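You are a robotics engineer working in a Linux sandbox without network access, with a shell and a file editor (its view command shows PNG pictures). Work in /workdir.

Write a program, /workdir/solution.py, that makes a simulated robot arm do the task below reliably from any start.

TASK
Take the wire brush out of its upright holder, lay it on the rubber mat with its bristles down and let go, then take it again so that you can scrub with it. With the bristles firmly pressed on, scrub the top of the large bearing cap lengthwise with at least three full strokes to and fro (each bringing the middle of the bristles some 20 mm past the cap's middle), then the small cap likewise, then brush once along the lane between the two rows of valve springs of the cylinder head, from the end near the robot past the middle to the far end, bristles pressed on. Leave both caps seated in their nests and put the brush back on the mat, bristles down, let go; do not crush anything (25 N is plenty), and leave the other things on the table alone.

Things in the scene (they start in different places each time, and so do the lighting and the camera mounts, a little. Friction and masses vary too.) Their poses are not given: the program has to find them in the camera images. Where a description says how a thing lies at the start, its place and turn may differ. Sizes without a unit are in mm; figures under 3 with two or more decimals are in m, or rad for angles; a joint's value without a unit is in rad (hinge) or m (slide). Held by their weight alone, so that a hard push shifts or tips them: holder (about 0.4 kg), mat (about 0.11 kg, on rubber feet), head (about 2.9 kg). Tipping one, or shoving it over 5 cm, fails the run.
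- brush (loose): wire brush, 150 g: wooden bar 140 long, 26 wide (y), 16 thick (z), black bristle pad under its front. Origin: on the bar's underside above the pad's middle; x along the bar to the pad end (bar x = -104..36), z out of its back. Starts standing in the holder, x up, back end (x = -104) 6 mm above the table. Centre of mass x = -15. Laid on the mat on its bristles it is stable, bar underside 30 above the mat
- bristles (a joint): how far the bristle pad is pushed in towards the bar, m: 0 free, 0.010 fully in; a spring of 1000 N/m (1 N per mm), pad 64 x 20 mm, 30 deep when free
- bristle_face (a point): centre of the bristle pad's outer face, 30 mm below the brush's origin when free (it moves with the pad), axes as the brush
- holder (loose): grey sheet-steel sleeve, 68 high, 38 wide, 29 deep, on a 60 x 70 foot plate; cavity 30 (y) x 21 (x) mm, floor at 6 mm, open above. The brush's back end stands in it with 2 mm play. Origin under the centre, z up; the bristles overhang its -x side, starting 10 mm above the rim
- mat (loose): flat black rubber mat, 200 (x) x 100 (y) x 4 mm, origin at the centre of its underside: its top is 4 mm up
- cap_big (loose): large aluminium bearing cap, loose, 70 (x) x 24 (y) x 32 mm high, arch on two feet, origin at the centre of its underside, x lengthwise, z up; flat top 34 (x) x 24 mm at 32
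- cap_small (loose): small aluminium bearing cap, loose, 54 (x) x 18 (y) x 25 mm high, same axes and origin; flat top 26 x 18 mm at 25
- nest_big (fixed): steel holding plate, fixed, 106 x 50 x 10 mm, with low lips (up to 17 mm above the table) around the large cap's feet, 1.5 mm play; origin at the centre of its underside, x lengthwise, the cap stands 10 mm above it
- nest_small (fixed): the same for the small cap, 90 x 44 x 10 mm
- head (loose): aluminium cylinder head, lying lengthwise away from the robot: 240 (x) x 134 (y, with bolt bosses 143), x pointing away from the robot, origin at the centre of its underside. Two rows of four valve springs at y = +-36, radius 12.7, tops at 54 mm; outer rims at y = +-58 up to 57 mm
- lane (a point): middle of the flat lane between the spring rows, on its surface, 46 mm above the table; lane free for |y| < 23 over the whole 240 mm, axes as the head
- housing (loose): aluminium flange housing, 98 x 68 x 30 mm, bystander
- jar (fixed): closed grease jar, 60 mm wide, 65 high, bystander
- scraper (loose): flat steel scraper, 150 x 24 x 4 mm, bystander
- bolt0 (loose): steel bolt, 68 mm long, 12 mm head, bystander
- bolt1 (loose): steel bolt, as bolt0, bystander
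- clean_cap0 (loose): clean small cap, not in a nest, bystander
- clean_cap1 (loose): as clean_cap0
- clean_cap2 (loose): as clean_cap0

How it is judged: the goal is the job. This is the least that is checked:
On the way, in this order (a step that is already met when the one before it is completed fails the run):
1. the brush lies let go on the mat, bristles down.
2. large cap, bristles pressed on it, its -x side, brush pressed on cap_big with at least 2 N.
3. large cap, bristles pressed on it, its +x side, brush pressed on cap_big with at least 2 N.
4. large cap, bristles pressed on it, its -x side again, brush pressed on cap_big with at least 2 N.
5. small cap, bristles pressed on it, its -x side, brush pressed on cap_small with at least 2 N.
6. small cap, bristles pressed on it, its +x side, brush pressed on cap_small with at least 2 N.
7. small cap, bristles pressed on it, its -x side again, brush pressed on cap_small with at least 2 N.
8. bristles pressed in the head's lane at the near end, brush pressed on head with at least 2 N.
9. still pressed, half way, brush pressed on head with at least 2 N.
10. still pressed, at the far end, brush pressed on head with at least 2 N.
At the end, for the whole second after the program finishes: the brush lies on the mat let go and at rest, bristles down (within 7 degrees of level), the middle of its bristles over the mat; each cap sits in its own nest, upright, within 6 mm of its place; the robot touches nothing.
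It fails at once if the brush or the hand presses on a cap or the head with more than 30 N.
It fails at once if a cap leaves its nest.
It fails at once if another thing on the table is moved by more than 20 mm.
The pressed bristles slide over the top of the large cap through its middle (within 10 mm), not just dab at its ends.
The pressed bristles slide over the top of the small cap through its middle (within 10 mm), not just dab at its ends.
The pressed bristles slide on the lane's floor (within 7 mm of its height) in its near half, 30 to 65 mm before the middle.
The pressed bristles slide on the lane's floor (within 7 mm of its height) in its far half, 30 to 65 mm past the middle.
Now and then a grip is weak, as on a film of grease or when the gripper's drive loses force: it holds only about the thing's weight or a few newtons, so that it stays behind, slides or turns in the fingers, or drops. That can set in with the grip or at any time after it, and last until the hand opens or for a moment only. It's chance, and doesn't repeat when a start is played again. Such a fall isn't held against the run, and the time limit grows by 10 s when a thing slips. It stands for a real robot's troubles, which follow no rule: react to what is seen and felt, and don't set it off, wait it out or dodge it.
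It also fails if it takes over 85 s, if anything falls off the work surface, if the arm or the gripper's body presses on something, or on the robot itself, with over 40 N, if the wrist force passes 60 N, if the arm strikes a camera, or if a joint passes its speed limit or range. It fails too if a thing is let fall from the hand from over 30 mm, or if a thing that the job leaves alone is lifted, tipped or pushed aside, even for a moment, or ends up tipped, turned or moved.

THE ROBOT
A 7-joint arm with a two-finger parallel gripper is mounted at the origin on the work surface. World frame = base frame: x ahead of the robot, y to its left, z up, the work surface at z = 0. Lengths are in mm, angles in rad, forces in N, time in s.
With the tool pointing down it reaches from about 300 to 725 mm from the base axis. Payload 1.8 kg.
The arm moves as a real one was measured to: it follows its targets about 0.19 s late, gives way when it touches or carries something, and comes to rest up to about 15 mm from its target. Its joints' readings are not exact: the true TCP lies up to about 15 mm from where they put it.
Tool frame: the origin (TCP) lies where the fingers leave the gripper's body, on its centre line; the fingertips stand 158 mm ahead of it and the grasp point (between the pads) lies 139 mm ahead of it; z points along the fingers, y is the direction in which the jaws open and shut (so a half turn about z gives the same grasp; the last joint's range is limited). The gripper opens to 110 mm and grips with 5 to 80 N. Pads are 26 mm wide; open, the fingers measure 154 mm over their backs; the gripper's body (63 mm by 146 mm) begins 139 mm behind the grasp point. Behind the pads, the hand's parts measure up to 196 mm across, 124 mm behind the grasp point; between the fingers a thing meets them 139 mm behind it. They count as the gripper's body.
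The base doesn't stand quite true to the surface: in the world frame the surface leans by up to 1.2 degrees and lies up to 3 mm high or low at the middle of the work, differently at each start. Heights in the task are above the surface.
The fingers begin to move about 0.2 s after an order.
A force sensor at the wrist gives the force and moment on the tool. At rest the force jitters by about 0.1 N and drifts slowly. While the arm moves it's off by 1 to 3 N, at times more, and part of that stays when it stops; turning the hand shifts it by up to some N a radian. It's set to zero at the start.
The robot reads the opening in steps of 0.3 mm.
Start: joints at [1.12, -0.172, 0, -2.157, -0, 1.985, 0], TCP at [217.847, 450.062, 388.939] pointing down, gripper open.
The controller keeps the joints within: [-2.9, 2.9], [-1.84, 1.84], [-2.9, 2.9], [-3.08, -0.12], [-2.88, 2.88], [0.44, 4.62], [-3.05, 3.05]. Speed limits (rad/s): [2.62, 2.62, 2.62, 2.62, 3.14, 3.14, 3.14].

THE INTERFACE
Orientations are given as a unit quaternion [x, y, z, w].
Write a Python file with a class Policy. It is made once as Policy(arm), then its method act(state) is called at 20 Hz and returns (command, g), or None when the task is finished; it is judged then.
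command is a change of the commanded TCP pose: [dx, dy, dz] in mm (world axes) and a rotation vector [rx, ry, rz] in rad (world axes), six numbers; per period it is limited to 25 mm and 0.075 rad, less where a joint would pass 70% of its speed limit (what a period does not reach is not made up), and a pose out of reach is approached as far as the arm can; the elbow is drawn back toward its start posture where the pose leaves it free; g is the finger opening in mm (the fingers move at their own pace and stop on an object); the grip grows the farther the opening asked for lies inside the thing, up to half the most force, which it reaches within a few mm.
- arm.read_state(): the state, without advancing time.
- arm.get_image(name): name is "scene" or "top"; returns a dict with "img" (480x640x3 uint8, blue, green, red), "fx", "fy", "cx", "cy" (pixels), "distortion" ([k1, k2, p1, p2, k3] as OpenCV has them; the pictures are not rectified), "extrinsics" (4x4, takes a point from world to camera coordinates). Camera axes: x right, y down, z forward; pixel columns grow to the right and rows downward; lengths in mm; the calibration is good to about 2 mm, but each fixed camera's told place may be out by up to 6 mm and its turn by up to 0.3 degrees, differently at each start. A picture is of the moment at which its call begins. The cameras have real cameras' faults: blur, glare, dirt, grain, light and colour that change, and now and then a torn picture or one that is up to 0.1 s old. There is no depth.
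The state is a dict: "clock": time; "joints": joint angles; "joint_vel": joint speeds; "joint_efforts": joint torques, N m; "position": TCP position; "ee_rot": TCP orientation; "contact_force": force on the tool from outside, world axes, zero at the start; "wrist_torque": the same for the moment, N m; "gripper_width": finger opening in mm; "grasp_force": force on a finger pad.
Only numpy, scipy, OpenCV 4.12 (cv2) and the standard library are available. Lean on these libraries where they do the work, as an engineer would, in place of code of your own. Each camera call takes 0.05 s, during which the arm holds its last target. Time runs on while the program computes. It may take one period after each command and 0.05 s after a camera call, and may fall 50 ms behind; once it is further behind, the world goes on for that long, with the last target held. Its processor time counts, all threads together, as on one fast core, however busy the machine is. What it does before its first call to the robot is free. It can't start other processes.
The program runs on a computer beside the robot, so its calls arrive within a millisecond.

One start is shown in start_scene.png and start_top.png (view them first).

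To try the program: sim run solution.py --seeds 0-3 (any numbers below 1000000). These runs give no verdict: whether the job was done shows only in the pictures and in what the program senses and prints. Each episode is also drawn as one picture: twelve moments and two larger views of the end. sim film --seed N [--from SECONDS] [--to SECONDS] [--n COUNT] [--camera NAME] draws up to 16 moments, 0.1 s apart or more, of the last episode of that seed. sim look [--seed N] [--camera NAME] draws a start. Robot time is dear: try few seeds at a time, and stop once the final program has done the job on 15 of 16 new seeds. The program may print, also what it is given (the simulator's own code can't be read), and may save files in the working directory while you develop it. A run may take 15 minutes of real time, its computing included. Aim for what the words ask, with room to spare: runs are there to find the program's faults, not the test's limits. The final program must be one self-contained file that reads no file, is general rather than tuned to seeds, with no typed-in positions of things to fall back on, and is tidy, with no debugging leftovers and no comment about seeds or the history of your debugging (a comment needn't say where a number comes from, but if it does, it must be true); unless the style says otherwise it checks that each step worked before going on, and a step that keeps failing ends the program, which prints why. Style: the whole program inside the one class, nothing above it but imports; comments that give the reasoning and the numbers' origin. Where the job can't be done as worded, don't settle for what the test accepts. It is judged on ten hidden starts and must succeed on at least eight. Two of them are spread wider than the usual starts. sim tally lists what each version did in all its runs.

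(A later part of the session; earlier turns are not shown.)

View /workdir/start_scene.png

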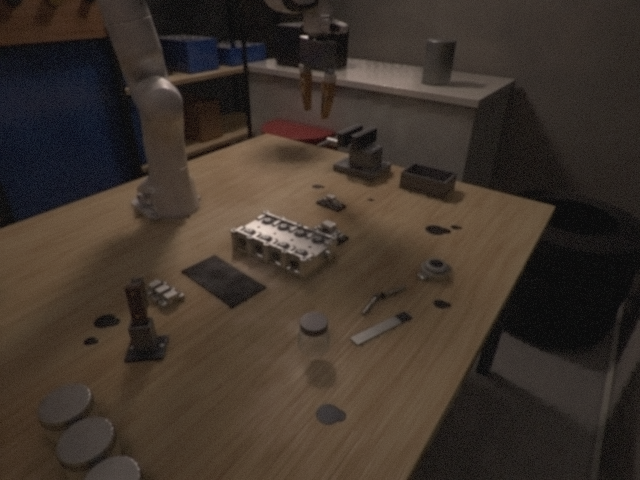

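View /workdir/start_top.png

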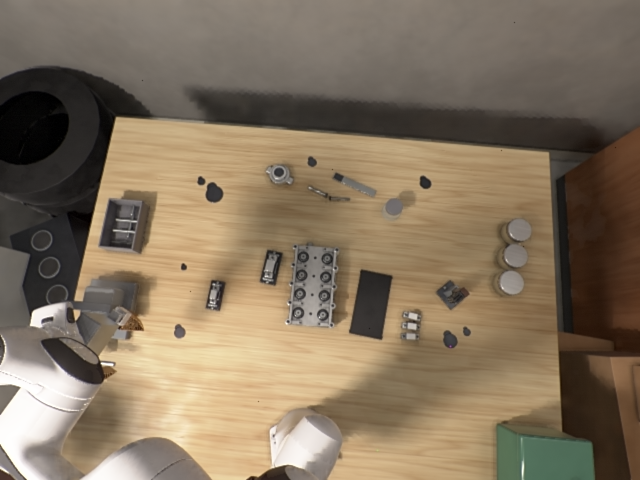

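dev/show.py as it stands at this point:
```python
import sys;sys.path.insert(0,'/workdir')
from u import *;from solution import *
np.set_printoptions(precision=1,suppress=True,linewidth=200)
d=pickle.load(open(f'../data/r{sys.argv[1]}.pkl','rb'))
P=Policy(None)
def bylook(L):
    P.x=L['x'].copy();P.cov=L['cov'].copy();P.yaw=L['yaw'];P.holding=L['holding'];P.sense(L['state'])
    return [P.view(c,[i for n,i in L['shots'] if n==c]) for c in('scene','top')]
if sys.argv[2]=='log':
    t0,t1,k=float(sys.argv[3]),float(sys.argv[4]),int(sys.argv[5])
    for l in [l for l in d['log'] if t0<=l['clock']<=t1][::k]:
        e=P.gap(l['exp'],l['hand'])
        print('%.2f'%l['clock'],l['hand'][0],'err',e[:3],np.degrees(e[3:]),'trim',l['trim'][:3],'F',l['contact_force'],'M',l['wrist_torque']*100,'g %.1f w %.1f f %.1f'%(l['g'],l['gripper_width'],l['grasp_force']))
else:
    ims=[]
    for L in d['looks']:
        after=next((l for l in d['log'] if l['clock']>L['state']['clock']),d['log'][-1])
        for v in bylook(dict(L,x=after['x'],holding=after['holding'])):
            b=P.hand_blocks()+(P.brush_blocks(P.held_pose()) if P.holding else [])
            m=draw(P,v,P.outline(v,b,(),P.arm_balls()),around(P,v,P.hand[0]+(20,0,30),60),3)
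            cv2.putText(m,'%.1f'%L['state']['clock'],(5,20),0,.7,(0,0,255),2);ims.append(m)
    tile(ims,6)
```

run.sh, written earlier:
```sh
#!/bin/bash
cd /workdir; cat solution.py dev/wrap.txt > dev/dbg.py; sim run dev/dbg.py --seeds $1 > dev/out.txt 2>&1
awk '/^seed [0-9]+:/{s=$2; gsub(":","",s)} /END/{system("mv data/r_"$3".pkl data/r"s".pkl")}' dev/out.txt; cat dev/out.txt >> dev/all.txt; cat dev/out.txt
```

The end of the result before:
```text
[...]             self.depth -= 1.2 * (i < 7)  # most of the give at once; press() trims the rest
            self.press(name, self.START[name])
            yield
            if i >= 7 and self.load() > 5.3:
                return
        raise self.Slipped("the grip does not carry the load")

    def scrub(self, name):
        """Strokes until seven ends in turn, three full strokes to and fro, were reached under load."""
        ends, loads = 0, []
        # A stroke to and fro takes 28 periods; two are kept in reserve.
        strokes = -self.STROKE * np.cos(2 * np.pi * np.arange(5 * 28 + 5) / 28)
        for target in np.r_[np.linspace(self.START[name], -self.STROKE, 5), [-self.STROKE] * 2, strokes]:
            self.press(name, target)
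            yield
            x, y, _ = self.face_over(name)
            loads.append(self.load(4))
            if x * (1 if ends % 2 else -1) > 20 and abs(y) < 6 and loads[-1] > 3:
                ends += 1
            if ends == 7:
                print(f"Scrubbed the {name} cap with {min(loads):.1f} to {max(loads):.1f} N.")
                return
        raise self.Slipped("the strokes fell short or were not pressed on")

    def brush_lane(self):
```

```bash
cd /workdir && md5sum solution.py && rm dev/final.txt; sim run solution.py --seeds 300-303 | tee dev/final.txt | grep -v -e printed -e drawn
```

```text
3e45aac58a790722abf8a344be42304e  solution.py
seed 300: ran (54.92 s, 0.32 s of it while the program computed)
  peaks (forces smoothed over 0.04 s; joint_speed as a share of its limit): {'wrist_N': 7.61, 'joint_speed': 0.57}
    Scrubbed the big cap with 5.1 to 7.3 N.
    Scrubbed the small cap with 4.5 to 6.8 N.
    Brushed the lane with 5.5 to 6.9 N.
    Done: the brush stands on the mat.
seed 301: ran (52.83 s, 0.38 s of it while the program computed)
  peaks (forces smoothed over 0.04 s; joint_speed as a share of its limit): {'wrist_N': 7.98, 'joint_speed': 0.68}
    Scrubbed the big cap with 4.2 to 7.0 N.
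    Scrubbed the small cap with 4.3 to 6.8 N.
    Brushed the lane with 5.2 to 6.0 N.
    Done: the brush stands on the mat.
seed 302: ran (54.26 s, 0.31 s of it while the program computed)
  peaks (forces smoothed over 0.04 s; joint_speed as a share of its limit): {'wrist_N': 7.84, 'joint_speed': 0.61}
    Scrubbed the big cap with 4.6 to 6.9 N.
    Scrubbed the small cap with 4.6 to 7.0 N.
    Brushed the lane with 5.5 to 6.6 N.
    Done: the brush stands on the mat.
seed 303: ran (51.5 s, 0.35 s of it while the program computed)
  peaks (forces smoothed over 0.04 s; joint_speed as a share of its limit): {'wrist_N': 8.25, 'joint_speed': 0.53}
    Scrubbed the big cap with 4.4 to 7.5 N.
    Scrubbed the small cap with 4.4 to 7.3 N.
    Brushed the lane with 4.9 to 6.3 N.
    Done: the brush stands on the mat.
4 run
```

```bash
cd /workdir && sim run solution.py --seeds 304-309 | tee -a dev/final.txt | grep -v -e printed -e drawn
```

```text
seed 304: ran (57.11 s, 0.81 s of it while the program computed)
  peaks (forces smoothed over 0.04 s; joint_speed as a share of its limit): {'wrist_N': 6.86, 'joint_speed': 0.5}
    The grip is weak; trying again.
    Scrubbed the big cap with 4.8 to 7.2 N.
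    Scrubbed the small cap with 4.7 to 7.7 N.
    Brushed the lane with 5.3 to 6.4 N.
    Done: the brush stands on the mat.
seed 305: ran (55.5 s, 0.9 s of it while the program computed)
  peaks (forces smoothed over 0.04 s; joint_speed as a share of its limit): {'wrist_N': 7.81, 'joint_speed': 0.57}
    Scrubbed the big cap with 4.9 to 7.2 N.
    Scrubbed the small cap with 4.5 to 7.1 N.
    Brushed the lane with 5.3 to 6.8 N.
    Done: the brush stands on the mat.
seed 306: ran (51.74 s, 0.64 s of it while the program computed)
  peaks (forces smoothed over 0.04 s; joint_speed as a share of its limit): {'wrist_N': 8.35, 'joint_speed': 0.64}
    Scrubbed the big cap with 4.9 to 7.4 N.
    Scrubbed the small cap with 4.6 to 7.1 N.
    Brushed the lane with 5.2 to 6.1 N.
    Done: the brush stands on the mat.
seed 307: ran (54.14 s, 0.64 s of it while the program computed)
  peaks (forces smoothed over 0.04 s; joint_speed as a share of its limit): {'wrist_N': 7.4, 'joint_speed': 0.61}
    Scrubbed the big cap with 4.8 to 7.2 N.
    Scrubbed the small cap with 4.4 to 7.1 N.
    Brushed the lane with 5.2 to 6.8 N.
    Done: the brush stands on the mat.
seed 308: ran (52.14 s, 0.84 s of it while the program computed)
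  peaks (forces smoothed over 0.04 s; joint_speed as a share of its limit): {'wrist_N': 8.25, 'joint_speed': 0.5}
    Scrubbed the big cap with 4.7 to 7.0 N.
    Scrubbed the small cap with 4.7 to 7.0 N.
    Brushed the lane with 5.3 to 6.8 N.
    Done: the brush stands on the mat.
seed 309: ran (57.75 s, 0.4 s of it while the program computed)
  peaks (forces smoothed over 0.04 s; joint_speed as a share of its limit): {'wrist_N': 9.65, 'joint_speed': 0.67}
    The grip is weak; trying again.
    Scrubbed the big cap with 4.8 to 6.8 N.
    Scrubbed the small cap with 4.4 to 7.6 N.
    Brushed the lane with 5.1 to 6.1 N.
    Done: the brush stands on the mat.
6 run
```

```bash
cd /workdir && sim run solution.py --seeds 310-315 | tee -a dev/final.txt | grep -v -e printed -e drawn; sim tally | tail -5; python3 - <<'E'
import cv2,numpy as np,glob
ims=[]
for n in range(300,316):
    m=cv2.imread(glob.glob(f'/workdir/pics/film_*_{n}.png')[0])[675:,600:][130:400,100:460]
    m=cv2.resize(m,None,fx=1.4,fy=1.4,interpolation=cv2.INTER_CUBIC);cv2.putText(m,str(n),(5,22),0,.8,(0,255,255),2);ims.append(m)
cv2.imwrite('/workdir/dev/a.png',np.vstack([np.hstack(ims[i:i+4]) for i in range(0,16,4)]))
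E
```

View /workdir/dev/a.png

```text
seed 310: ran (53.58 s, 0.28 s of it while the program computed)
  peaks (forces smoothed over 0.04 s; joint_speed as a share of its limit): {'wrist_N': 7.98, 'joint_speed': 0.66}
    Scrubbed the big cap with 4.7 to 7.1 N.
    Scrubbed the small cap with 4.6 to 6.9 N.
    Brushed the lane with 5.3 to 6.5 N.
    Done: the brush stands on the mat.
seed 311: ran (56.45 s, 0.45 s of it while the program computed)
  peaks (forces smoothed over 0.04 s; joint_speed as a share of its limit): {'wrist_N': 8.3, 'joint_speed': 0.54}
    Scrubbed the big cap with 4.8 to 9.2 N.
    Scrubbed the small cap with 4.8 to 7.4 N.
    Brushed the lane with 5.3 to 6.4 N.
    Done: the brush stands on the mat.
seed 312: ran (53.43 s, 0.47 s of it while the program computed)
  peaks (forces smoothed over 0.04 s; joint_speed as a share of its limit): {'wrist_N': 7.74, 'joint_speed': 0.58}
    Scrubbed the big cap with 4.4 to 7.2 N.
    Scrubbed the small cap with 4.8 to 6.9 N.
    Brushed the lane with 5.1 to 6.1 N.
    Done: the brush stands on the mat.
seed 313: ran (51.83 s, 0.38 s of it while the program computed)
  peaks (forces smoothed over 0.04 s; joint_speed as a share of its limit): {'wrist_N': 8.64, 'joint_speed': 0.54}
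    Scrubbed the big cap with 4.7 to 7.2 N.
    Scrubbed the small cap with 4.7 to 7.2 N.
    Brushed the lane with 5.4 to 7.1 N.
    Done: the brush stands on the mat.
seed 314: ran (52.78 s, 0.47 s of it while the program computed)
  peaks (forces smoothed over 0.04 s; joint_speed as a share of its limit): {'wrist_N': 7.7, 'joint_speed': 0.6}
    Scrubbed the big cap with 4.6 to 6.8 N.
    Scrubbed the small cap with 5.0 to 6.7 N.
    Brushed the lane with 5.3 to 6.8 N.
    Done: the brush stands on the mat.
seed 315: stopped at 85.00 s: out of time (85.0 s, 0.68 s of it while the program computed)
  peaks (forces smoothed over 0.04 s; joint_speed as a share of its limit): {'wrist_N': 8.64, 'joint_speed': 0.49}
    Scrubbed the big cap with 5.2 to 7.0 N.
    Scrubbed the small cap with 5.0 to 7.1 N.
    Brushed the lane with 5.2 to 6.3 N.
    The brush has moved in the fingers, so the last piece of work is done again.
    Brushed the lane with 5.4 to 6.6 N.
    The brush has moved in the fingers, so the last piece of work is done again.
    Brushed the lane with 5.3 to 6.7 N.
    The brush has moved in the fingers, so the last piece of work is done again.
6 run
version 10, solution.py: 4 runs, on seeds 100-103; peak wrist force 8 N, highest fall 0 mm, largest shift of a thing to be left alone 0 mm
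version 11, dev/dbg.py: 3 runs, on seeds 12-13,17; peak wrist force 9 N, highest fall 0 mm, largest shift of a thing to be left alone 2 mm
version 12, solution.py: 8 runs, on seeds 200-207; peak wrist force 9 N, highest fall 2 mm, largest shift of a thing to be left alone 0 mm
version 13, dev/dbg.py: 2 runs, on seeds 9-10; peak wrist force 8 N, highest fall 0 mm, largest shift of a thing to be left alone 0 mm
version 14, solution.py as it stands: 16 runs, on seeds 300-315; peak wrist force 10 N, highest fall 1 mm, largest shift of a thing to be left alone 2 mm
```

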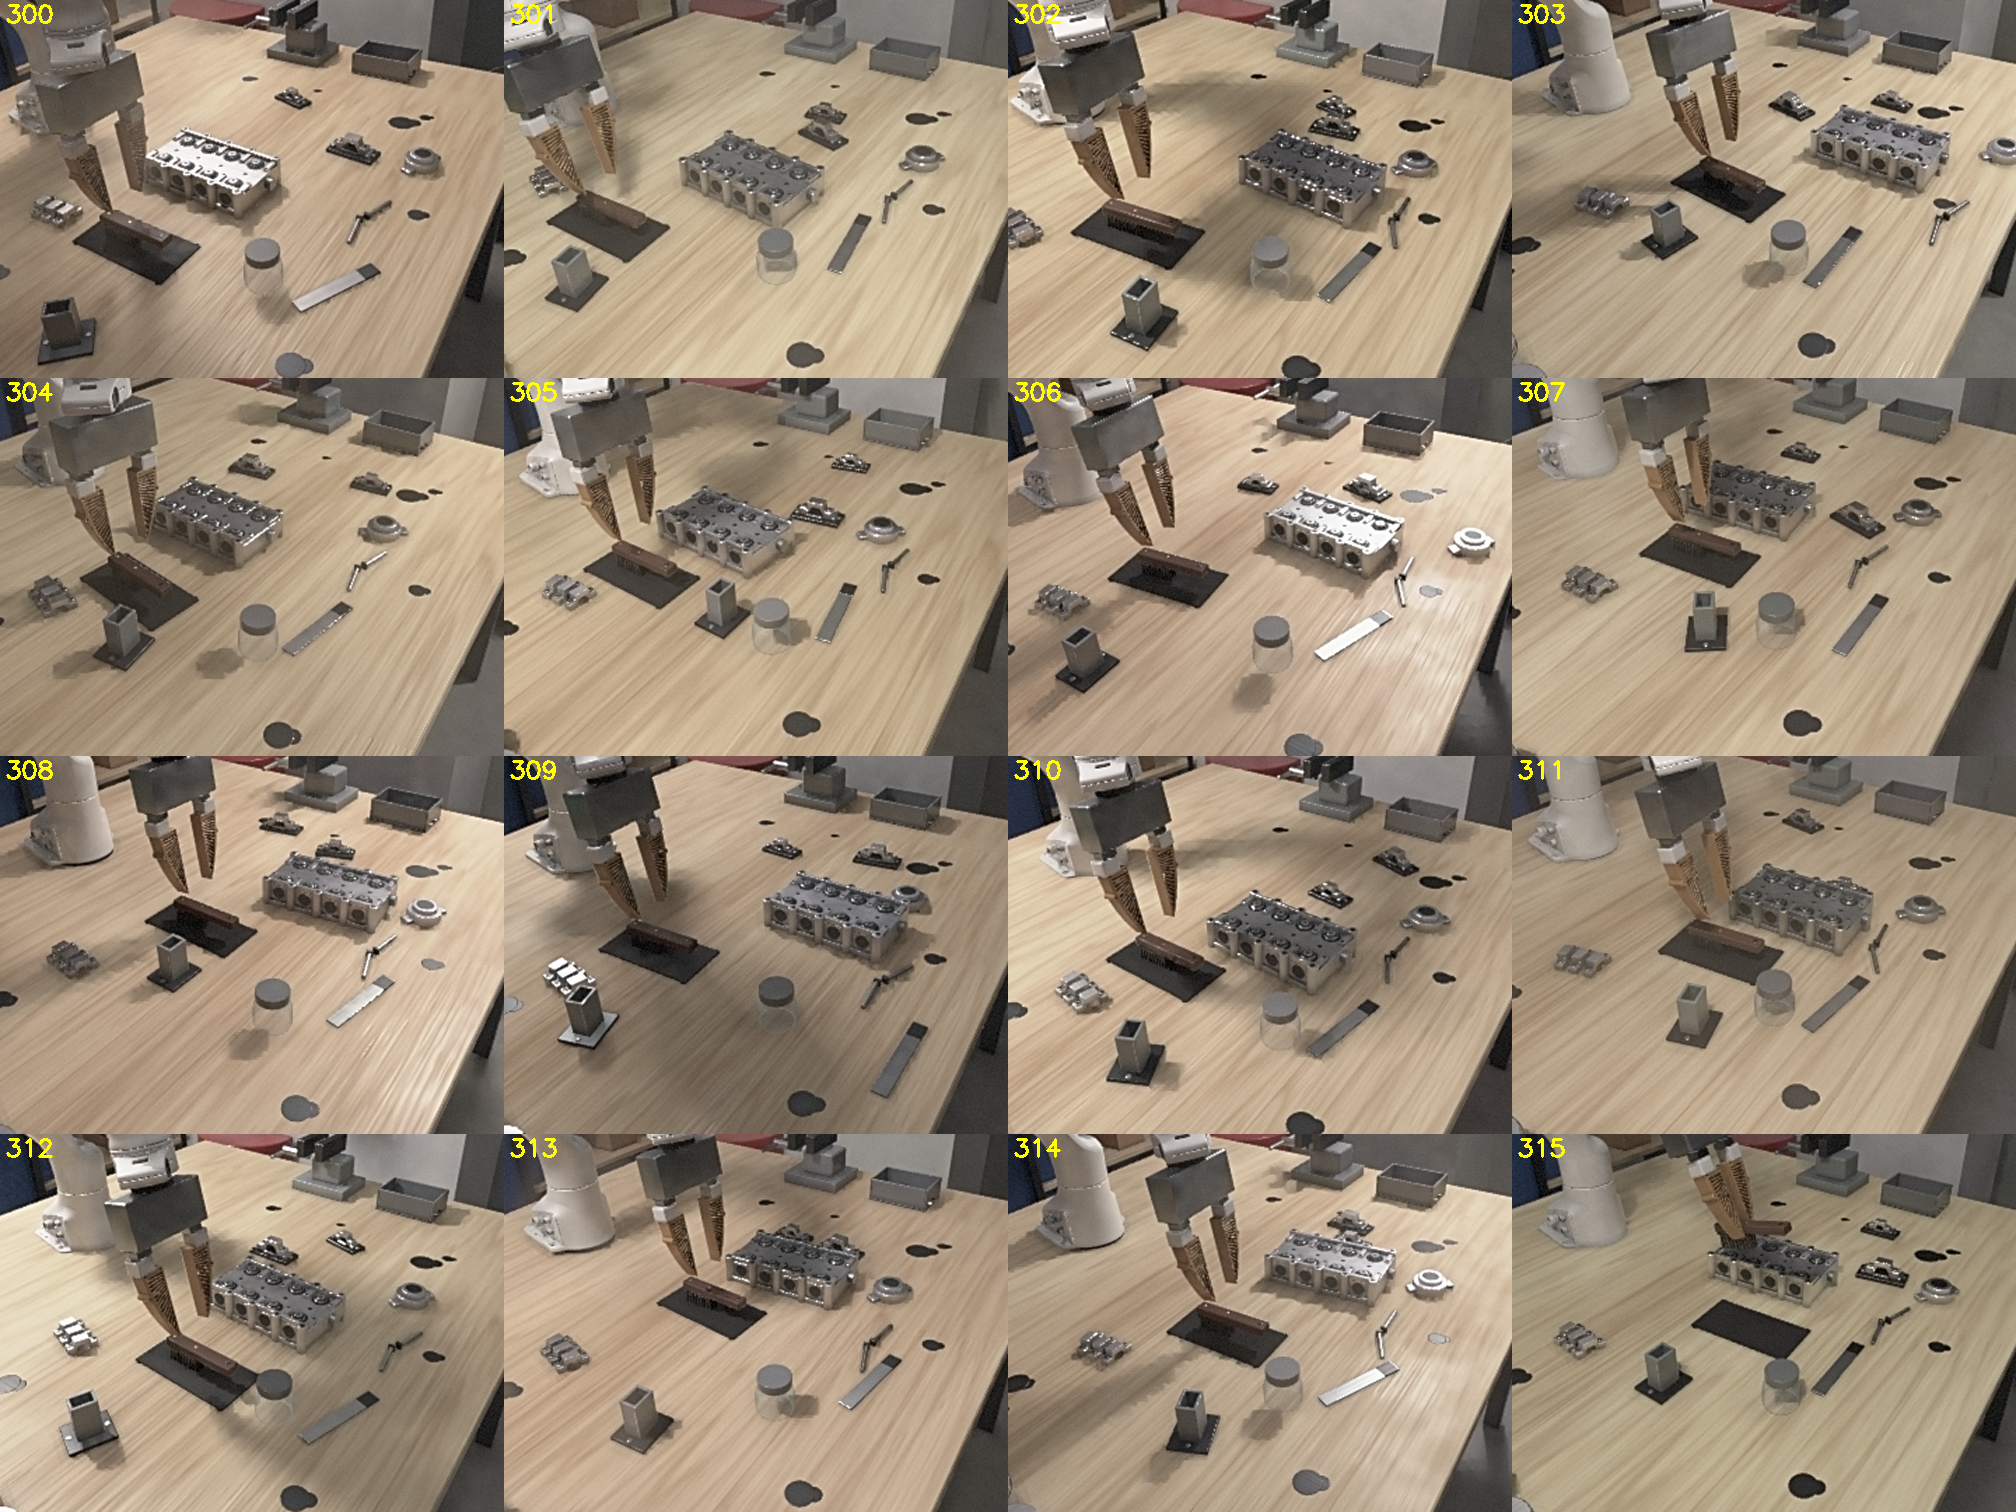

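```bash
cd /workdir/dev && cat > stop.txt <<'E'

_Q = Policy
class Policy(_Q):
    def fault(s, st, r):
        if s.done == 3: s.was3 = True
        return None if getattr(s, 'was3', False) and (s.done < 3 or 'put_down' in s.phase) else r
E
./run.sh 315-315 dev/stop.txt | grep -v lean; python3 show.py 315 looks; sim tally | tail -8
```

View /workdir/dev/a.png

```text
seed 315: ran (51.82 s, 0.92 s of it while the program computed)
  peaks (forces smoothed over 0.04 s; joint_speed as a share of its limit): {'wrist_N': 7.55, 'joint_speed': 0.5}
  printed:
    0.96  > show_hand
    4.51  ~hand scene 87 [-1.3 -1.7] 0.31 0.15
    4.51  ~hand top 60 [0.3 2.4] 0.48 0.16
    4.51  > take_from_holder
    7.47  ~hand scene 80 [3.3 1. ] 0.35 0.14
    10.03  > lay_down
    14.53  > look_at_brush
    15.22  ~hand scene 78 [0.4 0.7] 0.22 0.12
    15.22  ~brush [3.  2.3 0. ] [ 0.  -0.   0.4] 0.48 0.30
    15.22  ~brush [-5.4  1.5  2.2] [-0.6  0.  -1.3] 0.40 0.28
    15.22  > take_lying
    17.64  > use_brush/arrive
    20.19  ~hand scene 66 [-0.4  5. ] 0.34 0.22
    20.19  ~brush [-0.1 -0.  -1.6] [-0.   0.7  0. ] 0.49 0.20
    20.19  ~hand top 11 [ 0.6 -3. ] 0.44 0.18
    22.30  ~touch big [ 0.3  0.3 -3.4] 2.07
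    Scrubbed the big cap with 5.0 to 6.9 N.
    28.70 WORK big x -23.55 27.46 |y| 1.37 F [4.9 6.1 7.1] lev -1.10 -2.60 grip 22.72 [-11.5  -0.   12.7]
    31.00  ~hand scene 68 [-1.   0.3] 0.40 0.25
    31.00  ~brush [-1.7  0.   1.3] [-0.   1.2 -0. ] 0.32 0.18
    31.00  ~hand top 32 [-1.7  2. ] 0.45 0.23
    33.26  ~touch small [ 1.  -0.2 -1.9] 2.44
    Scrubbed the small cap with 4.9 to 7.3 N.
    39.66 WORK small x -23.78 27.47 |y| 3.48 F [4.8 6.1 7.4] lev 0.56 -2.25 grip 22.64 [-10.1  -0.   11.3]
    42.56  ~hand scene 69 [-0.7 -0.3] 0.28 0.16
    42.56  ~brush [ 2. -0. -1.] [0. 0. 0.] 0.26 0.10
    42.56  ~hand top 19 [ 1.1 -2. ] 0.46 0.17
    44.21  ~touch head [ 0.2  0.1 -3. ] 2.48
    Brushed the lane with 5.3 to 6.6 N.
    47.71 WORK head x -90.44 96.52 |y| 2.21 F [5.  5.9 6.7] lev -0.54 -1.38 grip 22.99 [-12.1   0.   12.3]
    50.11  ~hand scene 70 [1. 1.] 0.24 0.14
    50.11  ~brush [-1.6 -0.   0.4] [ 0.  1. -0.] 0.20 0.10
    50.41  ~hand scene 70 [ 0.3 -0. ] 0.24 0.14
    50.41  ~brush [-0.3 -0.  -0.3] [ 0.   1.5 -0. ] 0.20 0.09
    50.41  ~brush [0. 0. 0.] [0. 0. 0.] 0.20 0.09
    The brush has moved in the fingers, so the last piece of work is done again.
    END 50.2 abe54d [ 0.1  0.2  0.2 -0.3  1.3 -0.7 -0.2] [-0.8 -0.1  0.3]
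seed 315 drawn, picture: /workdir/pics/film_74_315.png
1 run
version 9, dev/dbg.py: 4 runs, on seeds 11,14-16; peak wrist force 10 N, highest fall 93 mm, largest shift of a thing to be left alone 1 mm
version 10, solution.py: 4 runs, on seeds 100-103; peak wrist force 8 N, highest fall 0 mm, largest shift of a thing to be left alone 0 mm
version 11, dev/dbg.py: 3 runs, on seeds 12-13,17; peak wrist force 9 N, highest fall 0 mm, largest shift of a thing to be left alone 2 mm
version 12, solution.py: 8 runs, on seeds 200-207; peak wrist force 9 N, highest fall 2 mm, largest shift of a thing to be left alone 0 mm
version 13, dev/dbg.py: 2 runs, on seeds 9-10; peak wrist force 8 N, highest fall 0 mm, largest shift of a thing to be left alone 0 mm
version 14, solution.py: 16 runs, on seeds 300-315; peak wrist force 10 N, highest fall 1 mm, largest shift of a thing to be left alone 2 mm
version 15, dev/dbg.py: 1 runs, on seeds 315; peak wrist force 8 N, highest fall 0 mm, largest shift of a thing to be left alone 0 mm
The program as it stands hasn't run.
```

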